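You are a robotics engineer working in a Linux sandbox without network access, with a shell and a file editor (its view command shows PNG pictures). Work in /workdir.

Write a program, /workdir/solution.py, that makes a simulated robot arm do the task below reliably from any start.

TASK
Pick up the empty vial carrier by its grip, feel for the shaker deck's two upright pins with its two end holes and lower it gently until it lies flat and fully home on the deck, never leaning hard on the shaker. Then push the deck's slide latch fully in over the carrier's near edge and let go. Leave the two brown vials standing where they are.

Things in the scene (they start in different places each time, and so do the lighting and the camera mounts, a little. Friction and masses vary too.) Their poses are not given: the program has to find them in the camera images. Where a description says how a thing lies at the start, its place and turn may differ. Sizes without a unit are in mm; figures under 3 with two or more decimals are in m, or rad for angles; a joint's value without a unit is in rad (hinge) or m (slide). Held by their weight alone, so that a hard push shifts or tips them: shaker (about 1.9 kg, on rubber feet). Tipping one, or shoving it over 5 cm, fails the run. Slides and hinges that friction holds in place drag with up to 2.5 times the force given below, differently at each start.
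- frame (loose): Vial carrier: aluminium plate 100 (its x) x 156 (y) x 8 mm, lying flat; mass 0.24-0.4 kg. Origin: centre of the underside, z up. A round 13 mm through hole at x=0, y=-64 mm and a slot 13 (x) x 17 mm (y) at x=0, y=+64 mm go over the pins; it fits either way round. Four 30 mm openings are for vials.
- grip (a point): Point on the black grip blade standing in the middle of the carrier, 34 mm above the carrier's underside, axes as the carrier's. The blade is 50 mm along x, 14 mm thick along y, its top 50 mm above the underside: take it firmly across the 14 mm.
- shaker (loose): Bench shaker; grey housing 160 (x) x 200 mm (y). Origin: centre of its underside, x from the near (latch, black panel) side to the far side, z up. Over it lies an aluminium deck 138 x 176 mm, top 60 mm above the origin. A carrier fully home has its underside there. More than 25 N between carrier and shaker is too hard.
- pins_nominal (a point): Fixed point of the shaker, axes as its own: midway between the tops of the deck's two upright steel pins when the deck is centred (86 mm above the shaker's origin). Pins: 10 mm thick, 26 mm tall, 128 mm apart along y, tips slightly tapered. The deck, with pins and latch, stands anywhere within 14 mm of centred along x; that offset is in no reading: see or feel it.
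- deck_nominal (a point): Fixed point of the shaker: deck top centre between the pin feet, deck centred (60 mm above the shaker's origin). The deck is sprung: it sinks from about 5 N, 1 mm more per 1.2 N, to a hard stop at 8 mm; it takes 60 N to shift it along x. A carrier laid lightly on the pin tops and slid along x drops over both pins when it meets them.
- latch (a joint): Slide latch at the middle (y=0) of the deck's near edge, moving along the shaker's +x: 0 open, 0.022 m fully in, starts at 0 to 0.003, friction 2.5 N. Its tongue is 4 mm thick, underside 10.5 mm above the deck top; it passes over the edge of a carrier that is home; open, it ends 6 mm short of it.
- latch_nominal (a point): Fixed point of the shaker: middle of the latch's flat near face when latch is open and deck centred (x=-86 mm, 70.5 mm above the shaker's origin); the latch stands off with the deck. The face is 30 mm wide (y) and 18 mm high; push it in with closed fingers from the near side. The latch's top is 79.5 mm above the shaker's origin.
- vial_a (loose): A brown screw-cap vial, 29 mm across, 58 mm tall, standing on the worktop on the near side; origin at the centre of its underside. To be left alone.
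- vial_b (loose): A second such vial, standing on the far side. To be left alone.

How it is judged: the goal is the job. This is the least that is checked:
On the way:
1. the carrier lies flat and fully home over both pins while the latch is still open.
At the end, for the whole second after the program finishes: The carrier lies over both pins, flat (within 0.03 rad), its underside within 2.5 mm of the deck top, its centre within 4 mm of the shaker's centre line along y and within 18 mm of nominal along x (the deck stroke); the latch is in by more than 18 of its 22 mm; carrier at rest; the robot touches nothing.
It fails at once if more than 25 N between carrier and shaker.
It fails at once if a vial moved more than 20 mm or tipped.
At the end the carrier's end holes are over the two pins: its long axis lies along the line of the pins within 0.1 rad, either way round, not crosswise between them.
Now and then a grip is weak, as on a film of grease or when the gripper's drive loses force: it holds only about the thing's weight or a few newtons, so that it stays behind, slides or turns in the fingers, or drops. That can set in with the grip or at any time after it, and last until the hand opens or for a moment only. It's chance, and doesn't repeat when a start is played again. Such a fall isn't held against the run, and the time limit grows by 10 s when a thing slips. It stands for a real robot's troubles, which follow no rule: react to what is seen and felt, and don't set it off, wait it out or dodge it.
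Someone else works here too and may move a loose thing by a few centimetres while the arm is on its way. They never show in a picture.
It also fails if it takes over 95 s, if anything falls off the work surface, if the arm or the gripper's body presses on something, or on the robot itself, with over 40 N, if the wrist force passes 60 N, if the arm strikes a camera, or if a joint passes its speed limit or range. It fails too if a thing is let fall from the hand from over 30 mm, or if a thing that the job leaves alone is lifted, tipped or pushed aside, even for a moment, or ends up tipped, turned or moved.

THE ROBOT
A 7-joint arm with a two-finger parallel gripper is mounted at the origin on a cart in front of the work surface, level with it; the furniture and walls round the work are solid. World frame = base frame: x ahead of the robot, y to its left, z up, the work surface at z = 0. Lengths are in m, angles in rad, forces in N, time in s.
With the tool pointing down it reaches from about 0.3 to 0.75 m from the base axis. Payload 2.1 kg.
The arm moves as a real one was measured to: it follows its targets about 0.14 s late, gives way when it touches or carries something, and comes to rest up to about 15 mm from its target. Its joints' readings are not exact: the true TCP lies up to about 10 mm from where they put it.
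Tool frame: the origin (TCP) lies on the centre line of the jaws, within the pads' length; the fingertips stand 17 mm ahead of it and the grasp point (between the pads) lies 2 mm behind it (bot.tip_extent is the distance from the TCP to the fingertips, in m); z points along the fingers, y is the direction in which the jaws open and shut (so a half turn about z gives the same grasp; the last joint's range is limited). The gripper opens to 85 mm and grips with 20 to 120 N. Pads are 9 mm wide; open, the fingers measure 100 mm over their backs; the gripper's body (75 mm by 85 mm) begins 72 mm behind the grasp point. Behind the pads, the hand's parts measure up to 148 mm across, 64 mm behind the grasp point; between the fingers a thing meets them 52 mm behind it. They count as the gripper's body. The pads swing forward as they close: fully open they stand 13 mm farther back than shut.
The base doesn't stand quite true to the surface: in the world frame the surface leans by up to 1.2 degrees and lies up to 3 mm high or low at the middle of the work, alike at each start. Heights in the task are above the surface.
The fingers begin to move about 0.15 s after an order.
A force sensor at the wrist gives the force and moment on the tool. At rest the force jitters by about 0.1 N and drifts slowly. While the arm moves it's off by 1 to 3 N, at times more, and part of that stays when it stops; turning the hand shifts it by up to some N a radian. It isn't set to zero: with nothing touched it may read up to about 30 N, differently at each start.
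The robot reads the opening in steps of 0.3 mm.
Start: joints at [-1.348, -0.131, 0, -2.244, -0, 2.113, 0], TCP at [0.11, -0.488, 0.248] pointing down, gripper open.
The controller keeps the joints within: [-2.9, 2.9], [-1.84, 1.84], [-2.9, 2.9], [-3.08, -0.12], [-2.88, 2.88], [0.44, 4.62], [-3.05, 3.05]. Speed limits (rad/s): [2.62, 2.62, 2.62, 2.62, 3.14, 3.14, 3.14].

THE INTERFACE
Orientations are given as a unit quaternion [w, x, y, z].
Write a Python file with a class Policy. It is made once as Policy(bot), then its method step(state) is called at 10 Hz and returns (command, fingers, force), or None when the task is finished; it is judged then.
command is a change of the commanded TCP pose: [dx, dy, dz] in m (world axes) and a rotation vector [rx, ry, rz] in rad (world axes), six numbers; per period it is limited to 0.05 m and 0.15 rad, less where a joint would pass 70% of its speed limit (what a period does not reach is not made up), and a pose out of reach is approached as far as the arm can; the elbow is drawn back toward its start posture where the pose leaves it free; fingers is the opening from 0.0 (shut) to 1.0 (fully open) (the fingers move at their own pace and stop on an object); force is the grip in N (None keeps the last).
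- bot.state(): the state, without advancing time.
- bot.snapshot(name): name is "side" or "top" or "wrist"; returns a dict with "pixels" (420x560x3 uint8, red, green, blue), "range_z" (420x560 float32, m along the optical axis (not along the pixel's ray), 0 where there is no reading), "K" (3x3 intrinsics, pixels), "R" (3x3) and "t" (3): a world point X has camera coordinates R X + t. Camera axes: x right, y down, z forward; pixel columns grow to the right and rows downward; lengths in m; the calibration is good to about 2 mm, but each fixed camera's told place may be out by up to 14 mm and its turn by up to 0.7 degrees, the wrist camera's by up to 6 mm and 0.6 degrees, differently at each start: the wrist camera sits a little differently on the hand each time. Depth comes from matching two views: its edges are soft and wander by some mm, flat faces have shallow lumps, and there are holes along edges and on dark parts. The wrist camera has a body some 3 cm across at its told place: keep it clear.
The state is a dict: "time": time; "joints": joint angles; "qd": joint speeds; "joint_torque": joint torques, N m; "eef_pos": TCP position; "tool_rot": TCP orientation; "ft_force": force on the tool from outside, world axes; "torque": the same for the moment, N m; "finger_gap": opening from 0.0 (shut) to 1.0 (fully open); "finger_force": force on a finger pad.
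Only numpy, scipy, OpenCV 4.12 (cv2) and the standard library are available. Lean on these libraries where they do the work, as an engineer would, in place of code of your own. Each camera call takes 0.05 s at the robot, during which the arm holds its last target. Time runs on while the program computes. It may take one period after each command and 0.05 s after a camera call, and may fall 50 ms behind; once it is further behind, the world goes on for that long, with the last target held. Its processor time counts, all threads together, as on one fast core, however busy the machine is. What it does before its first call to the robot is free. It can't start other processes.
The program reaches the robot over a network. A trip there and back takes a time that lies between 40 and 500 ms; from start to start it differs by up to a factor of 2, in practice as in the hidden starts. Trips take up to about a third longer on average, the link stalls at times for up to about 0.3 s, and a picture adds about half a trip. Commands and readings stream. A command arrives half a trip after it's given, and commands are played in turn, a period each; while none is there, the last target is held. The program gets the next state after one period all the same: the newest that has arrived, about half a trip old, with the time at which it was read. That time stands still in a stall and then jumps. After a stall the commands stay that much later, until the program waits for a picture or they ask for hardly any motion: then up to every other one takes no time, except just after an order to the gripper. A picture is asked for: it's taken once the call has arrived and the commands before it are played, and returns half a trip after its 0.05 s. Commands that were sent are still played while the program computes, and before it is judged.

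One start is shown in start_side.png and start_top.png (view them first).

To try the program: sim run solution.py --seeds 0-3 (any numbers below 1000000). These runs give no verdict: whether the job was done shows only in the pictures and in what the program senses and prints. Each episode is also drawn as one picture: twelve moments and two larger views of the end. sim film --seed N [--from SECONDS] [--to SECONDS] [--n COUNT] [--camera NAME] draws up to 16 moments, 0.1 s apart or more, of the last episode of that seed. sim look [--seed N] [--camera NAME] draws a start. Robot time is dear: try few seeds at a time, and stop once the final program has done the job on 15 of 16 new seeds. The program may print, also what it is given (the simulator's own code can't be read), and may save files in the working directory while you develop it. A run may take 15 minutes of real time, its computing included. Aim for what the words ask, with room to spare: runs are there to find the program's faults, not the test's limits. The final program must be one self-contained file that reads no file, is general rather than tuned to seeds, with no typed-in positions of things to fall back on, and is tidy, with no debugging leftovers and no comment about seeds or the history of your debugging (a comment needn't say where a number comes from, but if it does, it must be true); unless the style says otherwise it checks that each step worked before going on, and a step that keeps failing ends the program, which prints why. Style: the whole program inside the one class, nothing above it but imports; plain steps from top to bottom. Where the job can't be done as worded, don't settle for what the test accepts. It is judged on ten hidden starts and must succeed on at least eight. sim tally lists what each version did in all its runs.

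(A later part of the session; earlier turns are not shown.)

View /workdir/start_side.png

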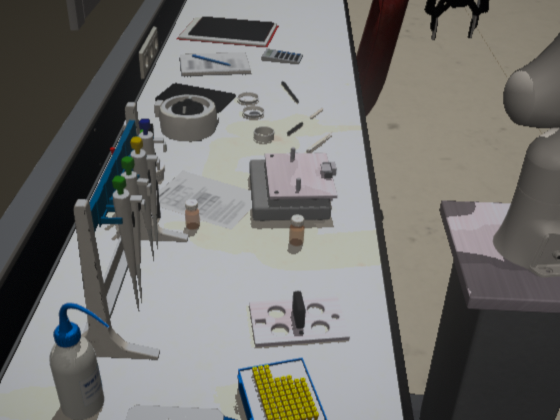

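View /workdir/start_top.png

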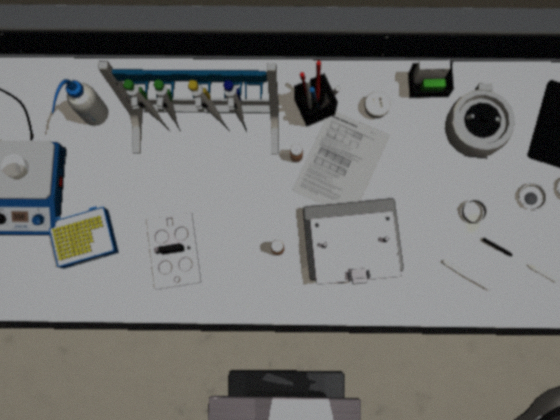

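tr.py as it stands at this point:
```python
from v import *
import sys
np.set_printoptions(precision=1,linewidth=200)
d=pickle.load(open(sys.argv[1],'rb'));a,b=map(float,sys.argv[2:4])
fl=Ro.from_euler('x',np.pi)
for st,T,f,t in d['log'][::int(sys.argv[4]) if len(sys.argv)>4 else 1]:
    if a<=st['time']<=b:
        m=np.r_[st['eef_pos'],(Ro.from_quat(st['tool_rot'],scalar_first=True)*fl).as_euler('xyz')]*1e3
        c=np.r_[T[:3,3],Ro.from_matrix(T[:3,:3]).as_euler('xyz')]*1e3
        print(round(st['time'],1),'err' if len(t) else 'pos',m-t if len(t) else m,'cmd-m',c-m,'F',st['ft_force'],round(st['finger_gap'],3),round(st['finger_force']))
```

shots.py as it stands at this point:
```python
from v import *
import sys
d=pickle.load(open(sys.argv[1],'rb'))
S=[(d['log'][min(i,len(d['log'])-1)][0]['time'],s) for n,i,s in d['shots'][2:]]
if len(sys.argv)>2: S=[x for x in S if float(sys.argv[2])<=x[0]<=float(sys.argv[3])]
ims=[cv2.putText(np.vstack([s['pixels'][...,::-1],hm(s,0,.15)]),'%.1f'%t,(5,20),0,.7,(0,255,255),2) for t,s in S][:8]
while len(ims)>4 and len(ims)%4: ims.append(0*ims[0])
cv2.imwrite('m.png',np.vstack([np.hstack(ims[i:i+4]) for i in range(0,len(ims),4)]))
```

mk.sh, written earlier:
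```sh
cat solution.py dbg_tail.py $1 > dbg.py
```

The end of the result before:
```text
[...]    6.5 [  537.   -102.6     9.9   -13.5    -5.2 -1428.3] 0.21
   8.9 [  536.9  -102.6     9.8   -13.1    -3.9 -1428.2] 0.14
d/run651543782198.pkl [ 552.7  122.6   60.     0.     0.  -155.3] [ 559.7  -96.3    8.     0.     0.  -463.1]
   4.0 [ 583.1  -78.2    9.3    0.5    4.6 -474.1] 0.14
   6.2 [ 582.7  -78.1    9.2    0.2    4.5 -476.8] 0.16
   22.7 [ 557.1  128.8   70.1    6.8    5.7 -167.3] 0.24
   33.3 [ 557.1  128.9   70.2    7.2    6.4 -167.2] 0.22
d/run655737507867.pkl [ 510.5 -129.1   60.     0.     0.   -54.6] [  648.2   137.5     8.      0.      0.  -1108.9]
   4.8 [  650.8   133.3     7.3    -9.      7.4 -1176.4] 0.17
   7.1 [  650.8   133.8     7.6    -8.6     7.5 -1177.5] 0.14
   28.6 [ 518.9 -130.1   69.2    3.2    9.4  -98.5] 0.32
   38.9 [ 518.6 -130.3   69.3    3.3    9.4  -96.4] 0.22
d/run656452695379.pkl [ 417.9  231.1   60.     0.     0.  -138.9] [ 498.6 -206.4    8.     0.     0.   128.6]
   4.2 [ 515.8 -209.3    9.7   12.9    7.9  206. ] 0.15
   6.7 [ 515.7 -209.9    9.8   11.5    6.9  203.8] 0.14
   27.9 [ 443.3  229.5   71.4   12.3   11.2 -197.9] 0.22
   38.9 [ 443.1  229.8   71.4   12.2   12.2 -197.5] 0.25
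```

```bash
cd /workdir; sh mk.sh; sim run dbg.py --seeds 15,2,14,18,26,33 > o.txt; grep -vE "way_out \[0. 0. 0.\]|cam |drawn" o.txt
```

```text
seed 15: ran (48.05 s, 0.18 s of it while the program computed)
  peaks (forces smoothed over 0.04 s; joint_speed as a share of its limit): {'wrist_N': 11.65, 'joint_speed': 0.33}
  printed:
      4.3 s  carrier [  537.1  -102.6     9.7   -16.5    -4.6 -1430.1]
      6.6 s  carrier [  537.4  -102.6     9.8   -14.8    -6.  -1429.9]
      8.5 s    servo False err [-0.5 -0.4 -0.3 -0.9  3.3  1.3] F [ 0.2 -0.7  0.1]
     12.0 s    servo False err [-1.7 -5.4 -9.6  0.2 -1.7 -0.8] F [-0.  -0.5 -5.5]
     12.9 s  held None gap 0.000 F 0
     12.9 s  the carrier slipped on being lifted
     14.1 s  carrier [  528.   -117.5    10.1   -12.     -8.4 -1694.4]
     15.6 s  carrier [  528.5  -117.5    10.    -15.     -9.  -1695.1]
     18.1 s    servo False err [-0.   0.2  1.6 -0.1  0.2  0.1] F [-0.1  0.2  0.3]
     21.0 s    servo False err [  0.2  -1.6 -11.1   0.3  -3.2  -3.2] F [ 1.6 -0.1 -7. ]
     21.6 s  held [ -0.   -1.2 -24.9  -3.   -0.8  -3.8] gap 0.129 F 98 rel [   46.4  -245.9    79.1    -1.2    -3.  -1519.8]
     25.8 s  held [ -0.1  -1.1 -24.9  -3.4  -1.7  -1.4] gap 0.129 F 98 rel [ -9.1  -4.4  72.1  -4.7  15.6 -18.1]
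     25.8 s  deck True [ 536.2  118.7   63.    -1.1    1.8 -195.3] latch 2.5
     26.9 s  held [ -0.1  -1.2 -24.9  -3.2  -1.4  -0.9] gap 0.129 F 98 rel [ -4.8  -3.9  71.9  -1.    2.8 -14. ]
     26.9 s  deck True [ 536.4  118.6   62.8   -1.1    1.5 -195.7] latch 3.4
     30.3 s    PINTOP [ 0.4 -0.1 34.9 -1.4 -0.5  0.8]
     31.0 s    servo False err [ 0.2 -0.3  3.7 -1.4 -0.8  0.7] F [-0.1 -0.3 -0.1]
     33.3 s    servo True err [ 0.7 -0.   4.7  0.2 -2.7  0.6] F [-0.7 -0.3  5.1]
     33.9 s  held [ -0.4  -1.2 -24.9  -4.5   2.1  -0.7] gap 0.129 F 99 rel [ 0.5 -0.   7.  -0.6  0.2  0.7]
     33.9 s  on_deck True [ 0.5 -0.   7.  -0.6  0.2  0.7]
     36.1 s  carrier [ 537.3  118.7   70.5   -1.4    2.5 -197.3]
     36.1 s  deck True [ 535.9  118.8   62.7   -1.2    1.7 -194.5] latch 3.0
     36.1 s  on_deck True [ 1.3  0.2  7.9 -0.3  0.8 -2.8]
     39.6 s    servo False err [ 0.7  0.6 -1.1 -1.3  0.7 -3.2] F [ 0.   0.2 -0.1]
     43.4 s    servo True err [-5.6  1.1 -0.5 -2.5 11.3  1.6] F [-9.   1.9  5.6]
     46.6 s  carrier [ 537.4  118.8   70.7   -1.     2.5 -193.2]
     46.6 s  deck True [ 536.3  118.8   62.8   -1.1    2.  -194.8] latch 21.8
     46.6 s  on_deck True [1.1 0.2 7.9 0.1 0.5 1.6]
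     46.6 s  the latch is in by 21.8 mm
     46.6 s  done: the carrier is home and the latch is in
    /workdir/d/run808389926283.pkl
seed 2: ran (39.89 s, 0.19 s of it while the program computed)
  peaks (forces smoothed over 0.04 s; joint_speed as a share of its limit): {'wrist_N': 11.83, 'joint_speed': 0.32}; upsets: ['frame was moved 19 mm at 2.3 s']
  printed:
      4.3 s  carrier [  658.3  -128.6     7.6    -5.6     3.4 -1370.8]
      6.7 s  carrier [  658.   -128.7     7.8    -5.5     3.3 -1373.4]
      9.3 s    servo False err [0.2 0.4 1.4 0.1 0.1 0. ] F [ 0.2 -0.  -0.2]
     12.2 s    servo False err [ -0.2  -0.8 -11.7  -0.7  -0.7  -0.5] F [ 1.  -0.5 -3.3]
     12.9 s  held [  0.4  -0.4 -24.8   2.4  -0.8  -1.5] gap 0.129 F 98 rel [  133.   -273.1    80.5     3.2    -1.6 -1200.6]
     16.8 s  held [  0.3  -0.4 -24.7   2.7  -1.1  -1.5] gap 0.129 F 98 rel [  4.7   0.1  68.1  -8.8  14.6 -12.3]
     16.8 s  deck True [ 570.2  151.9   61.3    7.2   11.7 -178.7] latch 2.2
     19.3 s  held [  0.3  -0.4 -24.8   2.7   0.   -0.1] gap 0.129 F 98 rel [  7.4  -0.4  68.4 -15.6   6.   -7.6]
     19.3 s  deck True [ 570.1  151.9   61.5    7.9   10.7 -178.1] latch 2.4
     22.8 s    PINTOP [ 0.7  0.4 34.2  0.2  0.1  0.1]
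     23.4 s    servo False err [0.1 0.1 4.6 0.2 0.1 0.1] F [0.  0.3 0.4]
     25.8 s    servo True err [ 0.4  0.2  4.7  0.6 -1.6  0.3] F [-0.5 -0.2  5. ]
     26.4 s  held [ -0.1  -0.4 -24.7   1.2   2.9  -0.8] gap 0.129 F 99 rel [-0.   0.2  7.2 -0.7  0.4 -0.3]
     26.4 s  on_deck True [-0.   0.2  7.2 -0.6  0.3 -0.4]
     28.6 s  carrier [ 570.4  152.9   69.3    8.1   11.8 -177.8]
     28.6 s  deck True [ 569.8  152.1   61.4    8.2   11.3 -179.1] latch 3.4
     28.6 s  on_deck True [ 0.4  0.9  7.9 -0.1  0.5  1.2]
     31.9 s    servo False err [ 0.5  0.4  0.  -0.5  2.   0.8] F [ 0.2  0.3 -0.4]
     35.1 s    servo True err [-5.   1.  -0.2  0.1  0.2  0.1] F [-9.1  0.3  7. ]
     38.4 s  carrier [ 570.2  152.8   69.3    8.1   11.5 -178.5]
     38.4 s  deck True [ 569.9  152.    61.5    8.1   10.6 -179. ] latch 22.2
     38.4 s  on_deck True [ 0.1  0.9  7.8 -0.1  1.   0.5]
     38.4 s  the latch is in by 22.2 mm
     38.4 s  done: the carrier is home and the latch is in
    /workdir/d/run757156011517.pkl
seed 14: ran (43.19 s, 0.23 s of it while the program computed)
  peaks (forces smoothed over 0.04 s; joint_speed as a share of its limit): {'wrist_N': 10.38, 'joint_speed': 0.27}
  printed:
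      5.9 s  carrier [ 577.1  158.7    9.     8.8    1.3 1180.1]
      8.2 s  carrier [ 577.3  158.4    9.1    8.3    1.5 1181.4]
     10.9 s    servo False err [-0.4  0.5  1.3  0.  -0.1 -0. ] F [0.2 0.4 0.4]
     13.9 s    servo False err [  0.1  -0.6 -11.9  -0.7   1.2  -1.5] F [ 0.2  0.2 -4.6]
     14.6 s  held [  0.5   0.  -24.5  -2.2   0.1   2.1] gap 0.129 F 98 rel [ -11.2  373.6   80.8   -3.6    0.1 1016.1]
     19.2 s  held [  0.4  -0.2 -24.5  -3.    0.4   0.7] gap 0.129 F 98 rel [-1.9  5.5 71.2  4.3 -0.7 13.7]
     19.2 s  deck True [ 653.5 -231.1   61.2   -1.4    8.4  137.2] latch 2.9
     21.1 s  held [  0.4  -0.  -24.5  -3.    0.3   1.2] gap 0.129 F 98 rel [-2.6  5.9 72.4  6.7 -1.9 13.7]
     21.1 s  deck True [ 653.6 -231.9   61.2   -1.1    8.8  132.8] latch 3.1
     24.5 s    PINTOP [ 0.1 -0.4 34.6 -0.1  0.1 -0.1]
     25.1 s    servo False err [ 0.   0.1  4.9 -0.1  0.1 -0. ] F [ 0.3  0.1 -0.2]
     27.7 s    servo True err [ 0.3 -0.2  4.4 -0.9 -1.8 -0.1] F [-0.5  0.   5.4]
     28.3 s  held [  0.1  -0.1 -24.5  -2.5   3.1   0. ] gap 0.129 F 99 rel [ 0.  -0.3  6.7 -0.5  0.4 -1.4]
     28.3 s  on_deck True [ 0.  -0.3  6.7 -0.6  0.4 -1.2]
     30.6 s  carrier [ 653.9 -232.    68.9   -1.     9.9  131. ]
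     30.6 s  deck True [ 652.9 -232.1   61.1   -1.4    8.9  131.1] latch 3.4
     30.6 s  on_deck True [ 0.9 -0.1  7.9  0.5  0.9 -0. ]
     34.7 s    servo False err [ 0.2 -0.3  1.9 -0.5  0.3 -0.5] F [ 0.3 -0.4  0.1]
     38.5 s    servo True err [-5.6 -1.1 -0.1  1.6 10.5 -0.4] F [-8.7 -2.   3.4]
     41.8 s  carrier [ 653.9 -232.1   68.9   -1.2    9.3  130.9]
     41.8 s  deck True [ 653.1 -232.1   61.    -0.9    8.2  133.6] latch 22.2
     41.8 s  on_deck True [ 0.7 -0.2  7.8 -0.3  1.1 -2.8]
     41.8 s  the latch is in by 22.2 mm
     41.8 s  done: the carrier is home and the latch is in
    /workdir/d/run759520097008.pkl
seed 18: ran (40.65 s, 0.28 s of it while the program computed)
  peaks (forces smoothed over 0.04 s; joint_speed as a share of its limit): {'wrist_N': 10.99, 'joint_speed': 0.25}; upsets: ['frame was moved 35 mm at 2.7 s']
  printed:
      0.0 s  way_out [-13.    7.5   0. ] from [ 608.8   92.1    8.     0.     0.  -611. ] deck [ 588.5 -161.5   60.     0.     0.  -186.1]
      5.0 s  carrier [ 636.8   92.8    9.5   -4.5   11.6 -675.1]
      7.3 s  carrier [ 636.9   92.9    9.6   -4.2   10.3 -675.8]
      9.7 s    servo False err [-0.2  0.   1.9 -0.1  0.2 -0. ] F [ 0.3  0.2 -0.2]
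     10.4 s  way_out [-39.   22.5   0. ] from [ 636.9   92.9    9.6   -4.2   10.3 -675.8] deck [ 588.5 -161.5   60.     0.     0.  -186.1]
     11.9 s    servo False err [ 1.6  1.9 -2.6  0.4 -0.5  0.1] F [ 0.3  0.3 -5.1]
     13.2 s    servo False err [ 7.6  1.   0.7 -0.7  2.1  6.9] F [ 0.6 -0.2 -5.4]
     15.2 s    servo False err [ -1.   -3.4 -12.8  -1.6  -3.3  -1.3] F [ 1.2 -0.4 -5.4]
     15.9 s  held [  0.3  -0.5 -24.9  -1.1  -0.9   0.2] gap 0.129 F 98 rel [ -41.8  272.6   85.5   -2.4   -3.8 -490. ]
     18.7 s  held [  0.2  -0.4 -24.9  -0.5  -0.6   0. ] gap 0.129 F 98 rel [ -9.   -0.4  72.4 -17.9  15.9  -7.6]
     18.7 s  deck True [ 586.3 -179.8   62.8    0.6    7.8 -181.2] latch 1.6
     20.6 s  held [  0.3  -0.4 -24.8  -0.6  -1.1   1.1] gap 0.129 F 98 rel [ -5.6   1.4  72.3 -11.7   2.7  -6.2]
     20.6 s  deck True [ 586.4 -179.8   62.8    0.7    8.2 -180.8] latch 1.4
     23.9 s    PINTOP [ 0.2  0.1 34.2  1.4 -0.1 -0.1]
     24.5 s    servo False err [ 0.1  0.3  4.5  1.6 -0.2  0.1] F [-0.5 -0.  -0.3]
     27.1 s    servo True err [ 0.5  0.2  4.2  1.1 -2.9  0. ] F [-1.   0.3  5.1]
     27.8 s  held [ -0.1  -0.4 -24.8  -2.    1.4  -0.1] gap 0.129 F 98 rel [ 0.2  0.2  6.7 -0.3 -0.5 -1. ]
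     27.8 s  on_deck True [ 0.2  0.2  6.7 -0.3 -0.5 -1.1]
     29.6 s  carrier [ 587.2 -179.2   70.6    0.8    8.2 -181.7]
     29.6 s  deck True [ 586.2 -179.9   62.8    0.7    8.5 -181.2] latch 1.3
     29.6 s  on_deck True [ 0.7  0.9  7.9  0.1 -0.3 -0.5]
     32.9 s    servo False err [-0.1  0.3  1.2  0.8  1.3 -0.8] F [-0.2 -0.2 -0.4]
     36.0 s    servo True err [-5.7 -1.3 -0.7 -0.4  2.7  7.3] F [-9.2  1.   5.5]
     39.2 s  carrier [ 587.  -179.4   70.6    1.1    9.2 -180.6]
     39.2 s  deck True [ 586.1 -180.2   62.8    0.9    7.6 -184.5] latch 21.7
     39.2 s  on_deck True [0.7 1.  7.8 0.2 1.6 3.9]
     39.2 s  the latch is in by 21.7 mm
     39.2 s  done: the carrier is home and the latch is in
    /workdir/d/run758102655054.pkl
seed 26: ran (39.28 s, 0.17 s of it while the program computed)
  peaks (forces smoothed over 0.04 s; joint_speed as a share of its limit): {'wrist_N': 12.69, 'joint_speed': 0.22}
  printed:
      4.4 s  carrier [ 615.6  -91.4    8.3   -7.1    7.6 -401.8]
      6.7 s  carrier [ 615.7  -91.3    8.4   -6.8    6.6 -404.6]
      9.2 s    servo False err [ 0.6  0.1  1.3  0.1  0.3 -0. ] F [ 0.  -0.1 -0.1]
     12.3 s    servo False err [ -3.2  -1.  -14.5  -1.8   0.9  -0.7] F [ 0.6  0.1 -7.3]
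     13.1 s  held [ -0.4  -0.2 -24.8  -3.4  -1.2  -4.7] gap 0.129 F 98 rel [ 146.7 -339.6   82.3   -4.2   -1.1 -513.8]
     17.6 s  held [ -0.4  -0.2 -24.8  -3.6  -0.9  -2.3] gap 0.129 F 98 rel [  3.1  -2.6  67.1 -15.2  23.9  13.6]
     17.6 s  deck True [455.1 222.1  63.2   2.3   7.3  66.7] latch 2.0
     18.7 s  held [ -0.5  -0.2 -24.8  -3.5  -0.8  -3.3] gap 0.129 F 98 rel [ -1.7  -7.2  70.8 -11.7   0.6  10.1]
     18.7 s  deck True [455.4 221.2  63.2   2.8   7.4  68.1] latch 1.8
     22.2 s    PINTOP [ 0.4  0.2 33.9 -0.   0.1  0.6]
     22.8 s    servo False err [-0.   0.1  4.2  0.2  0.   0.2] F [ 0.2 -0.4  0.4]
     25.0 s    servo True err [ 0.5  0.2  4.6  0.8 -2.1 -0.1] F [-0.3 -0.6  5.2]
     25.6 s  held [ -0.9  -0.3 -24.7  -5.2   3.2  -4.2] gap 0.129 F 99 rel [ 0.2  0.2  7.3 -0.6  1.1 -0.9]
     25.6 s  on_deck True [ 0.2  0.2  7.3 -0.6  1.1 -0.9]
     27.6 s  carrier [456.1 221.8  70.9   2.7   8.   65.9]
     27.6 s  deck True [455.3 221.1  63.1   2.8   7.5  67.1] latch 2.5
     27.6 s  on_deck True [ 0.8  0.6  7.9 -0.   0.6 -1.3]
     30.9 s    servo False err [ 0.5 -0.   0.4 -1.2  2.8 -1.8] F [-0.6  0.2 -0.4]
     34.6 s    servo True err [-5.8  1.  -0.7 -0.5  9.5  0.1] F [-9.3 -1.9  6.7]
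     37.9 s  carrier [455.6 221.6  71.    3.1   9.8  67.5]
     37.9 s  deck True [455.1 221.1  63.2   3.2   6.9  66.4] latch 22.0
     37.9 s  on_deck True [ 0.5  0.5  7.8 -0.1  2.9  1.1]
     37.9 s  the latch is in by 22.0 mm
     37.9 s  done: the carrier is home and the latch is in
    /workdir/d/run793830490089.pkl
seed 33: ran (21.96 s, 0.07 s of it while the program computed)
  peaks (forces smoothed over 0.04 s; joint_speed as a share of its limit): {'wrist_N': 36.57, 'joint_speed': 0.26}; upsets: ['frame was moved 18 mm at 2.8 s']
  printed:
      0.0 s  way_out [-45.   0.   0.] from [ 644.5  145.7    8.     0.     0.  -484.9] deck [ 553.1 -146.8   60.     0.     0.  -123.2]
      5.0 s  carrier [ 664.   140.6    7.1   -6.4   13.9 -537.2]
      7.3 s  carrier [ 664.1  140.9    7.5   -5.4   13.3 -532.5]
      8.0 s    servo True err [-4.3 -6.3 52.4 -8.5  4.8 -2.1] F [-16.   -4.7  12.1]
      8.0 s  the fingers met something on the way to the blade
      9.8 s  carrier [ 663.7  141.4    7.4   -4.3   14.  -535.8]
     11.0 s  carrier [ 664.3  141.4    7.7   -5.1   13.  -530.6]
     11.5 s    servo True err [-2.4 -7.6 52.5 -6.5  1.8 -4.6] F [-8.8 -3.7  8.5]
     11.5 s  the fingers met something on the way to the blade
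     13.4 s  carrier [ 663.8  141.5    7.4   -4.6   13.7 -534.9]
     14.8 s  carrier [ 664.3  141.4    7.7   -4.9   13.1 -531.7]
     15.3 s    servo True err [-2.4 -7.6 52.5 -7.3  1.5 -6.5] F [-10.   -4.2   9.4]
     15.3 s  the fingers met something on the way to the blade
     17.1 s  carrier [ 663.8  141.4    7.5   -4.4   14.4 -534.5]
     18.3 s  carrier [ 664.3  141.3    7.7   -4.6   13.2 -529.1]
     18.8 s    servo True err [-2.2 -7.7 52.6 -8.4 -0.  -8.3] F [-9.1 -4.3  9.1]
     18.8 s  the fingers met something on the way to the blade
     20.6 s  carrier [ 663.7  141.5    7.4   -4.5   14.2 -533.2]
    Stopped: the carrier could not be seated on the pins
    /workdir/d/run782767364306.pkl
6 run
```

```bash
cd /workdir; sim film --seed 33 --from 3 --to 8 --n 6 --camera side; sim film --seed 33 --from 3 --to 8 --n 6 --camera top; python3 tr.py d/run782767364306.pkl 2 9 2;  python3 tr.py d/run808389926283.pkl 8.4 13 2; python3 shots.py d/run782767364306.pkl 0 8
```

View /workdir/m.png

```text
picture: /workdir/pics/part_0_33.png
picture: /workdir/pics/part_1_33.png
2.2 pos [ 453.4 -250.3  229.9   -5.9   -3.9 -865. ] cmd-m [123.  177.9 -40.2   5.9   3.9 206.2] F [-0.5 -1.5  9.4] 0.502 0
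2.4 pos [ 507.6 -172.8  216.8    2.    -2.4 -770.6] cmd-m [101.8 175.4 -47.9  -2.    2.3 184.7] F [-0.3 -1.7  8.7] 0.502 0
2.6 pos [ 552.   -94.4  199.3   -0.4   -3.1 -680.3] cmd-m [ 79.6 159.  -48.9   0.4   3.1 149.5] F [-1.5  1.4  8.7] 0.502 0
2.8 pos [ 587.1  -18.6  179.1   -0.2   -1.1 -601.5] cmd-m [ 56.9 124.4 -41.4   0.2   1.1 105. ] F [ 0.9 -1.4  9.5] 0.502 0
3.0 pos [ 611.5   46.7  159.5    4.1    5.3 -540.7] cmd-m [ 36.4  73.4 -26.5  -4.1  -5.3  55.8] F [1.  1.9 9.3] 0.502 0
3.2 pos [ 629.1   98.4  141.5   10.    10.7 -496.4] cmd-m [ 18.8  21.7  -8.5 -10.  -10.7  11.5] F [-0.7 -0.8  9.2] 0.502 0
3.4 pos [ 638.5  121.8  131.1   11.6   12.  -475.4] cmd-m [  9.5  -1.6   1.9 -11.6 -12.   -9.5] F [0.  0.1 9. ] 0.502 0
3.6 pos [ 643.1  120.7  129.2    3.5    3.2 -475.6] cmd-m [ 4.9 -0.6  3.8 -3.5 -3.2 -9.3] F [ 0.2 -0.2  8.9] 0.502 0
3.8 pos [ 645.5  116.7  128.7   -4.4   -4.1 -481.5] cmd-m [ 2.4  3.5  4.3  4.4  4.1 -3.4] F [-0.3 -0.8  8.7] 0.502 0
4.0 pos [ 645.8  117.   127.8   -6.8   -3.8 -488. ] cmd-m [2.1 3.1 5.2 6.8 3.8 3.1] F [ 0.1 -0.3  8.5] 0.502 0
4.2 pos [ 646.1  117.9  126.8   -8.4   -2.7 -492.9] cmd-m [1.9 2.2 6.2 8.4 2.7 7.9] F [ 0.2 -0.6  8.5] 0.502 0
4.4 pos [ 646.5  117.9  126.1   -9.    -1.5 -493.6] cmd-m [1.4 2.2 6.9 9.  1.5 8.7] F [ 0.1 -0.6  8.8] 0.502 0
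4.6 pos [ 646.9  117.9  125.6   -9.6   -0.6 -493.8] cmd-m [1.  2.3 7.4 9.6 0.6 8.9] F [-0.  -0.7  9. ] 0.502 0
5.1 pos [ 647.5  118.1  124.8  -11.2   -0.1 -493.7] cmd-m [ 6.4  9.1 -5.9  9.1  4.9 -9.3] F [ 0.2 -0.4  8.8] 0.502 0
5.3 pos [ 647.1  118.6  123.9  -12.3    1.2 -497.1] cmd-m [ 16.5  19.9 -27.8   6.6  11.4 -35.2] F [ 0.  -0.7  8.9] 0.502 0
5.5 pos [ 649.6  126.1  113.1  -13.4    6.3 -502.3] cmd-m [ 15.7  14.3 -21.    7.    7.6 -35. ] F [-0.3 -0.8  9.4] 0.502 0
5.7 pos [ 655.7  135.4   93.   -16.4   14.2 -513.9] cmd-m [  9.6   5.   -0.9  10.   -0.2 -23.4] F [ 0.1 -0.2  7.8] 0.502 0
5.9 pos [ 657.7  136.8   86.6  -18.1   17.8 -518.8] cmd-m [  7.6   3.6   5.5  11.7  -3.8 -18.4] F [-4.7 -1.2  8.7] 0.502 0
6.1 pos [ 657.6  137.    86.3  -18.2   18.5 -523.2] cmd-m [  7.7   3.4   5.8  11.8  -4.6 -14. ] F [-6.9 -1.5 10.6] 0.502 0
6.3 pos [ 657.5  136.9   86.   -18.9   18.7 -527. ] cmd-m [  7.8   3.5   6.1  12.5  -4.8 -10.3] F [-7.6 -1.7 11. ] 0.502 0
6.5 pos [ 657.4  136.8   85.7  -19.9   18.7 -530.5] cmd-m [ 7.8  3.6  6.4 13.4 -4.7 -6.8] F [-7.7 -2.1 11. ] 0.502 0
6.6 pos [ 657.4  136.7   85.6  -20.5   18.6 -533. ] cmd-m [ 7.9  3.7  6.6 14.1 -4.7 -4.2] F [-7.  -1.8 10.5] 0.502 0
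6.9 pos [ 657.3  136.6   85.4  -21.5   18.3 -536.8] cmd-m [ 7.9  3.8  6.7 15.1 -4.4 -0.4] F [-7.6 -1.8 10.8] 0.502 0
7.3 err [ -7.2  -4.3  53.9 -17.1   4.4  -8.2] cmd-m [12.6  6.3  1.7 26.3 -6.4  8.5] F [-7.5 -2.2 10.6] 0.502 0
7.5 err [ -7.2  -4.   53.8 -16.5   5.1  -9.5] cmd-m [16.1  7.8 -8.4 32.8 -9.6 14.2] F [-7.9 -2.4 11.2] 0.502 0
7.7 err [ -7.2  -3.5  53.6 -13.    7.6  -6.2] cmd-m [ 18.9   8.3 -18.2  33.  -16.   12.2] F [-13.1  -4.1  13.9] 0.502 0
7.9 err [ -6.8  -3.4  53.  -10.7   6.9  -2.9] cmd-m [ 21.1   9.5 -27.6  33.9 -17.9   8.7] F [-18.8  -5.4  18.7] 0.502 0
8.1 pos [ 658.9  137.6   83.6  -11.2   15.6 -534. ] cmd-m [ 19.5   9.1 -24.6  28.7 -13.4   7.1] F [-28.5  -8.2  27.6] 0.502 0
8.3 pos [ 659.2  137.8   83.4   -9.4   14.6 -533.3] cmd-m [ 16.1   7.6  -8.9  24.2 -12.7   5.3] F [-29.   -8.2  27.8] 0.502 0
8.5 pos [ 659.3  137.7   83.6   -9.6   14.  -533.9] cmd-m [ 11.    5.2  16.9  19.8 -12.7   4.1] F [-23.9  -6.7  20.5] 0.502 0
8.7 pos [ 659.2  137.4   84.1  -11.4   13.2 -534.5] cmd-m [  5.5   3.   44.8  16.6 -12.5   2.7] F [-9.3 -3.3  7.6] 0.502 0
8.9 pos [ 659.3  136.3   92.2  -14.8   11.7 -535.2] cmd-m [  1.2   2.1  58.3  16.2 -11.5   1.8] F [-5.6 -1.3  5.8] 0.502 0
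8.6 pos [  537.3  -102.1    30.8   -15.9    -3.  -1428.6] cmd-m [ 7.1 -0.2  1.2  9.1  1.3  2.8] F [-2.1 -1.7  3.7] 0.502 0
8.7 pos [  537.4  -102.2    29.7   -16.     -3.6 -1428.5] cmd-m [ 6.9 -0.1  2.3  9.3  1.9  2.6] F [-1.9 -1.5  3.6] 0.502 0
9.0 pos [  539.5  -102.8    30.8   -13.4    -6.8 -1427.7] cmd-m [4.9 0.5 1.1 6.6 5.1 1.8] F [-1.9 -1.6  3.9] 0.444 0
9.2 pos [  540.2  -103.     31.3   -12.3    -7.9 -1428.2] cmd-m [4.2 0.7 0.6 5.5 6.1 2.3] F [-0.2 -1.9  1.1] 0.133 98
9.2 pos [  540.2  -103.     31.3   -12.3    -7.9 -1428.2] cmd-m [4.2 0.7 0.6 5.5 6.1 2.3] F [-0.2 -1.9  1.1] 0.133 98
9.6 err [   2.5   -0.6 -138.7  -12.5   -8.3    0.1] cmd-m [ 2.   1.2 14.7 16.3 13.6  3.9] F [-2.7 -1.8  5.8] 0.133 99
9.8 err [   2.5   -0.6 -138.8  -12.5   -8.4   -0.5] cmd-m [ 1.   1.5 28.7 21.2 17.   5. ] F [-2.6 -1.7  5.5] 0.133 99
10.0 err [   2.6   -0.6 -138.7  -11.2   -4.6   -1.2] cmd-m [-0.2  1.6 42.6 23.8 13.9  6.5] F [-1.9 -1.9  2.4] 0.133 99
10.2 err [   3.8   -0.2 -135.9   -5.7    0.4   -1.9] cmd-m [-3.2  1.3 53.8 18.7  6.7  8.2] F [-2.  -2.1 -0.4] 0.133 98
10.4 err [   5.1   -0.2 -124.    -1.6    2.6   -1.5] cmd-m [-6.8  1.3 55.9 13.6  2.5  8.3] F [-2.4 -1.4 -0. ] 0.133 98
10.6 err [   5.9   -0.6 -107.5    1.5    1.1   -0.7] cmd-m [-10.2   2.1  53.4   8.6   4.    7.4] F [-1.8 -1.5  0.6] 0.133 98
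10.8 err [  5.1  -1.  -91.8   0.9  -0.6  -0.4] cmd-m [-11.3   3.   51.7   8.9   6.6   7.1] F [-1.7 -1.7  0.2] 0.133 98
10.9 err [  3.9  -1.3 -81.3  -0.9  -1.4  -0.5] cmd-m [-11.1   3.9  55.3  11.7   8.2   7.5] F [-2.  -1.7  0. ] 0.133 98
11.2 err [  1.3  -1.5 -63.9  -4.   -2.2  -0.6] cmd-m [-8.1  4.8 51.8 17.5 10.2  7.9] F [-1.7 -1.1  0.7] 0.133 98
11.4 err [ -0.5  -1.3 -50.4  -4.2  -1.9  -0.9] cmd-m [-5.3  4.9 52.3 19.6 10.5  8.6] F [-1.3 -2.5 -0.4] 0.133 98
11.6 err [ -2.5  -0.6 -36.   -2.9  -1.5  -1. ] cmd-m [-1.7  4.3 51.6 19.  10.6  9.2] F [-1.6 -1.6  0.9] 0.133 98
11.8 err [ -4.2   0.2 -23.4  -0.9  -1.5  -1. ] cmd-m [ 2.3  3.1 43.6 16.5 11.   9.5] F [-1.5 -1.8 -0. ] 0.133 98
12.0 pos [  532.2  -101.5   160.4     0.2    -1.7 -1430.8] cmd-m [ 5.   2.1 30.7 15.3 11.6  9.5] F [-2.9 -2.2  0.4] 0.133 98
12.2 pos [  533.6  -101.6   172.2     2.3    -2.3 -1430.6] cmd-m [ 3.6  2.2 18.9 13.2 12.2  9.3] F [-1.8 -2.1  1. ] 0.133 98
12.4 pos [  535.4  -102.    176.3     3.3    -2.4 -1430.4] cmd-m [ 1.8  2.6 14.8 12.1 12.3  9.1] F [-1.7 -1.4  0.7] 0.133 98
12.9 pos [  539.2  -102.7   181.2    10.6    -4.9 -1430.2] cmd-m [-2.   3.4  9.9  4.9 14.8  9. ] F [-1.7 -1.8  3.8] 0.0 0
```

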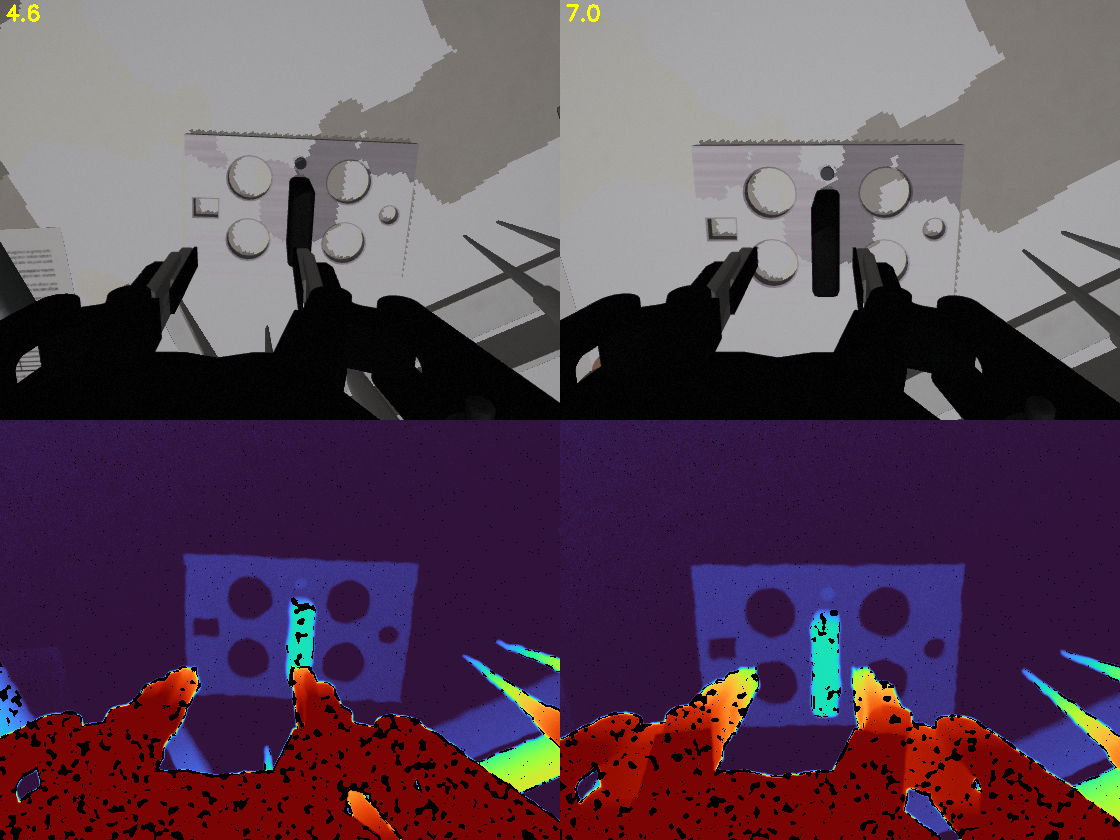

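View /workdir/pics/part_0_33.png

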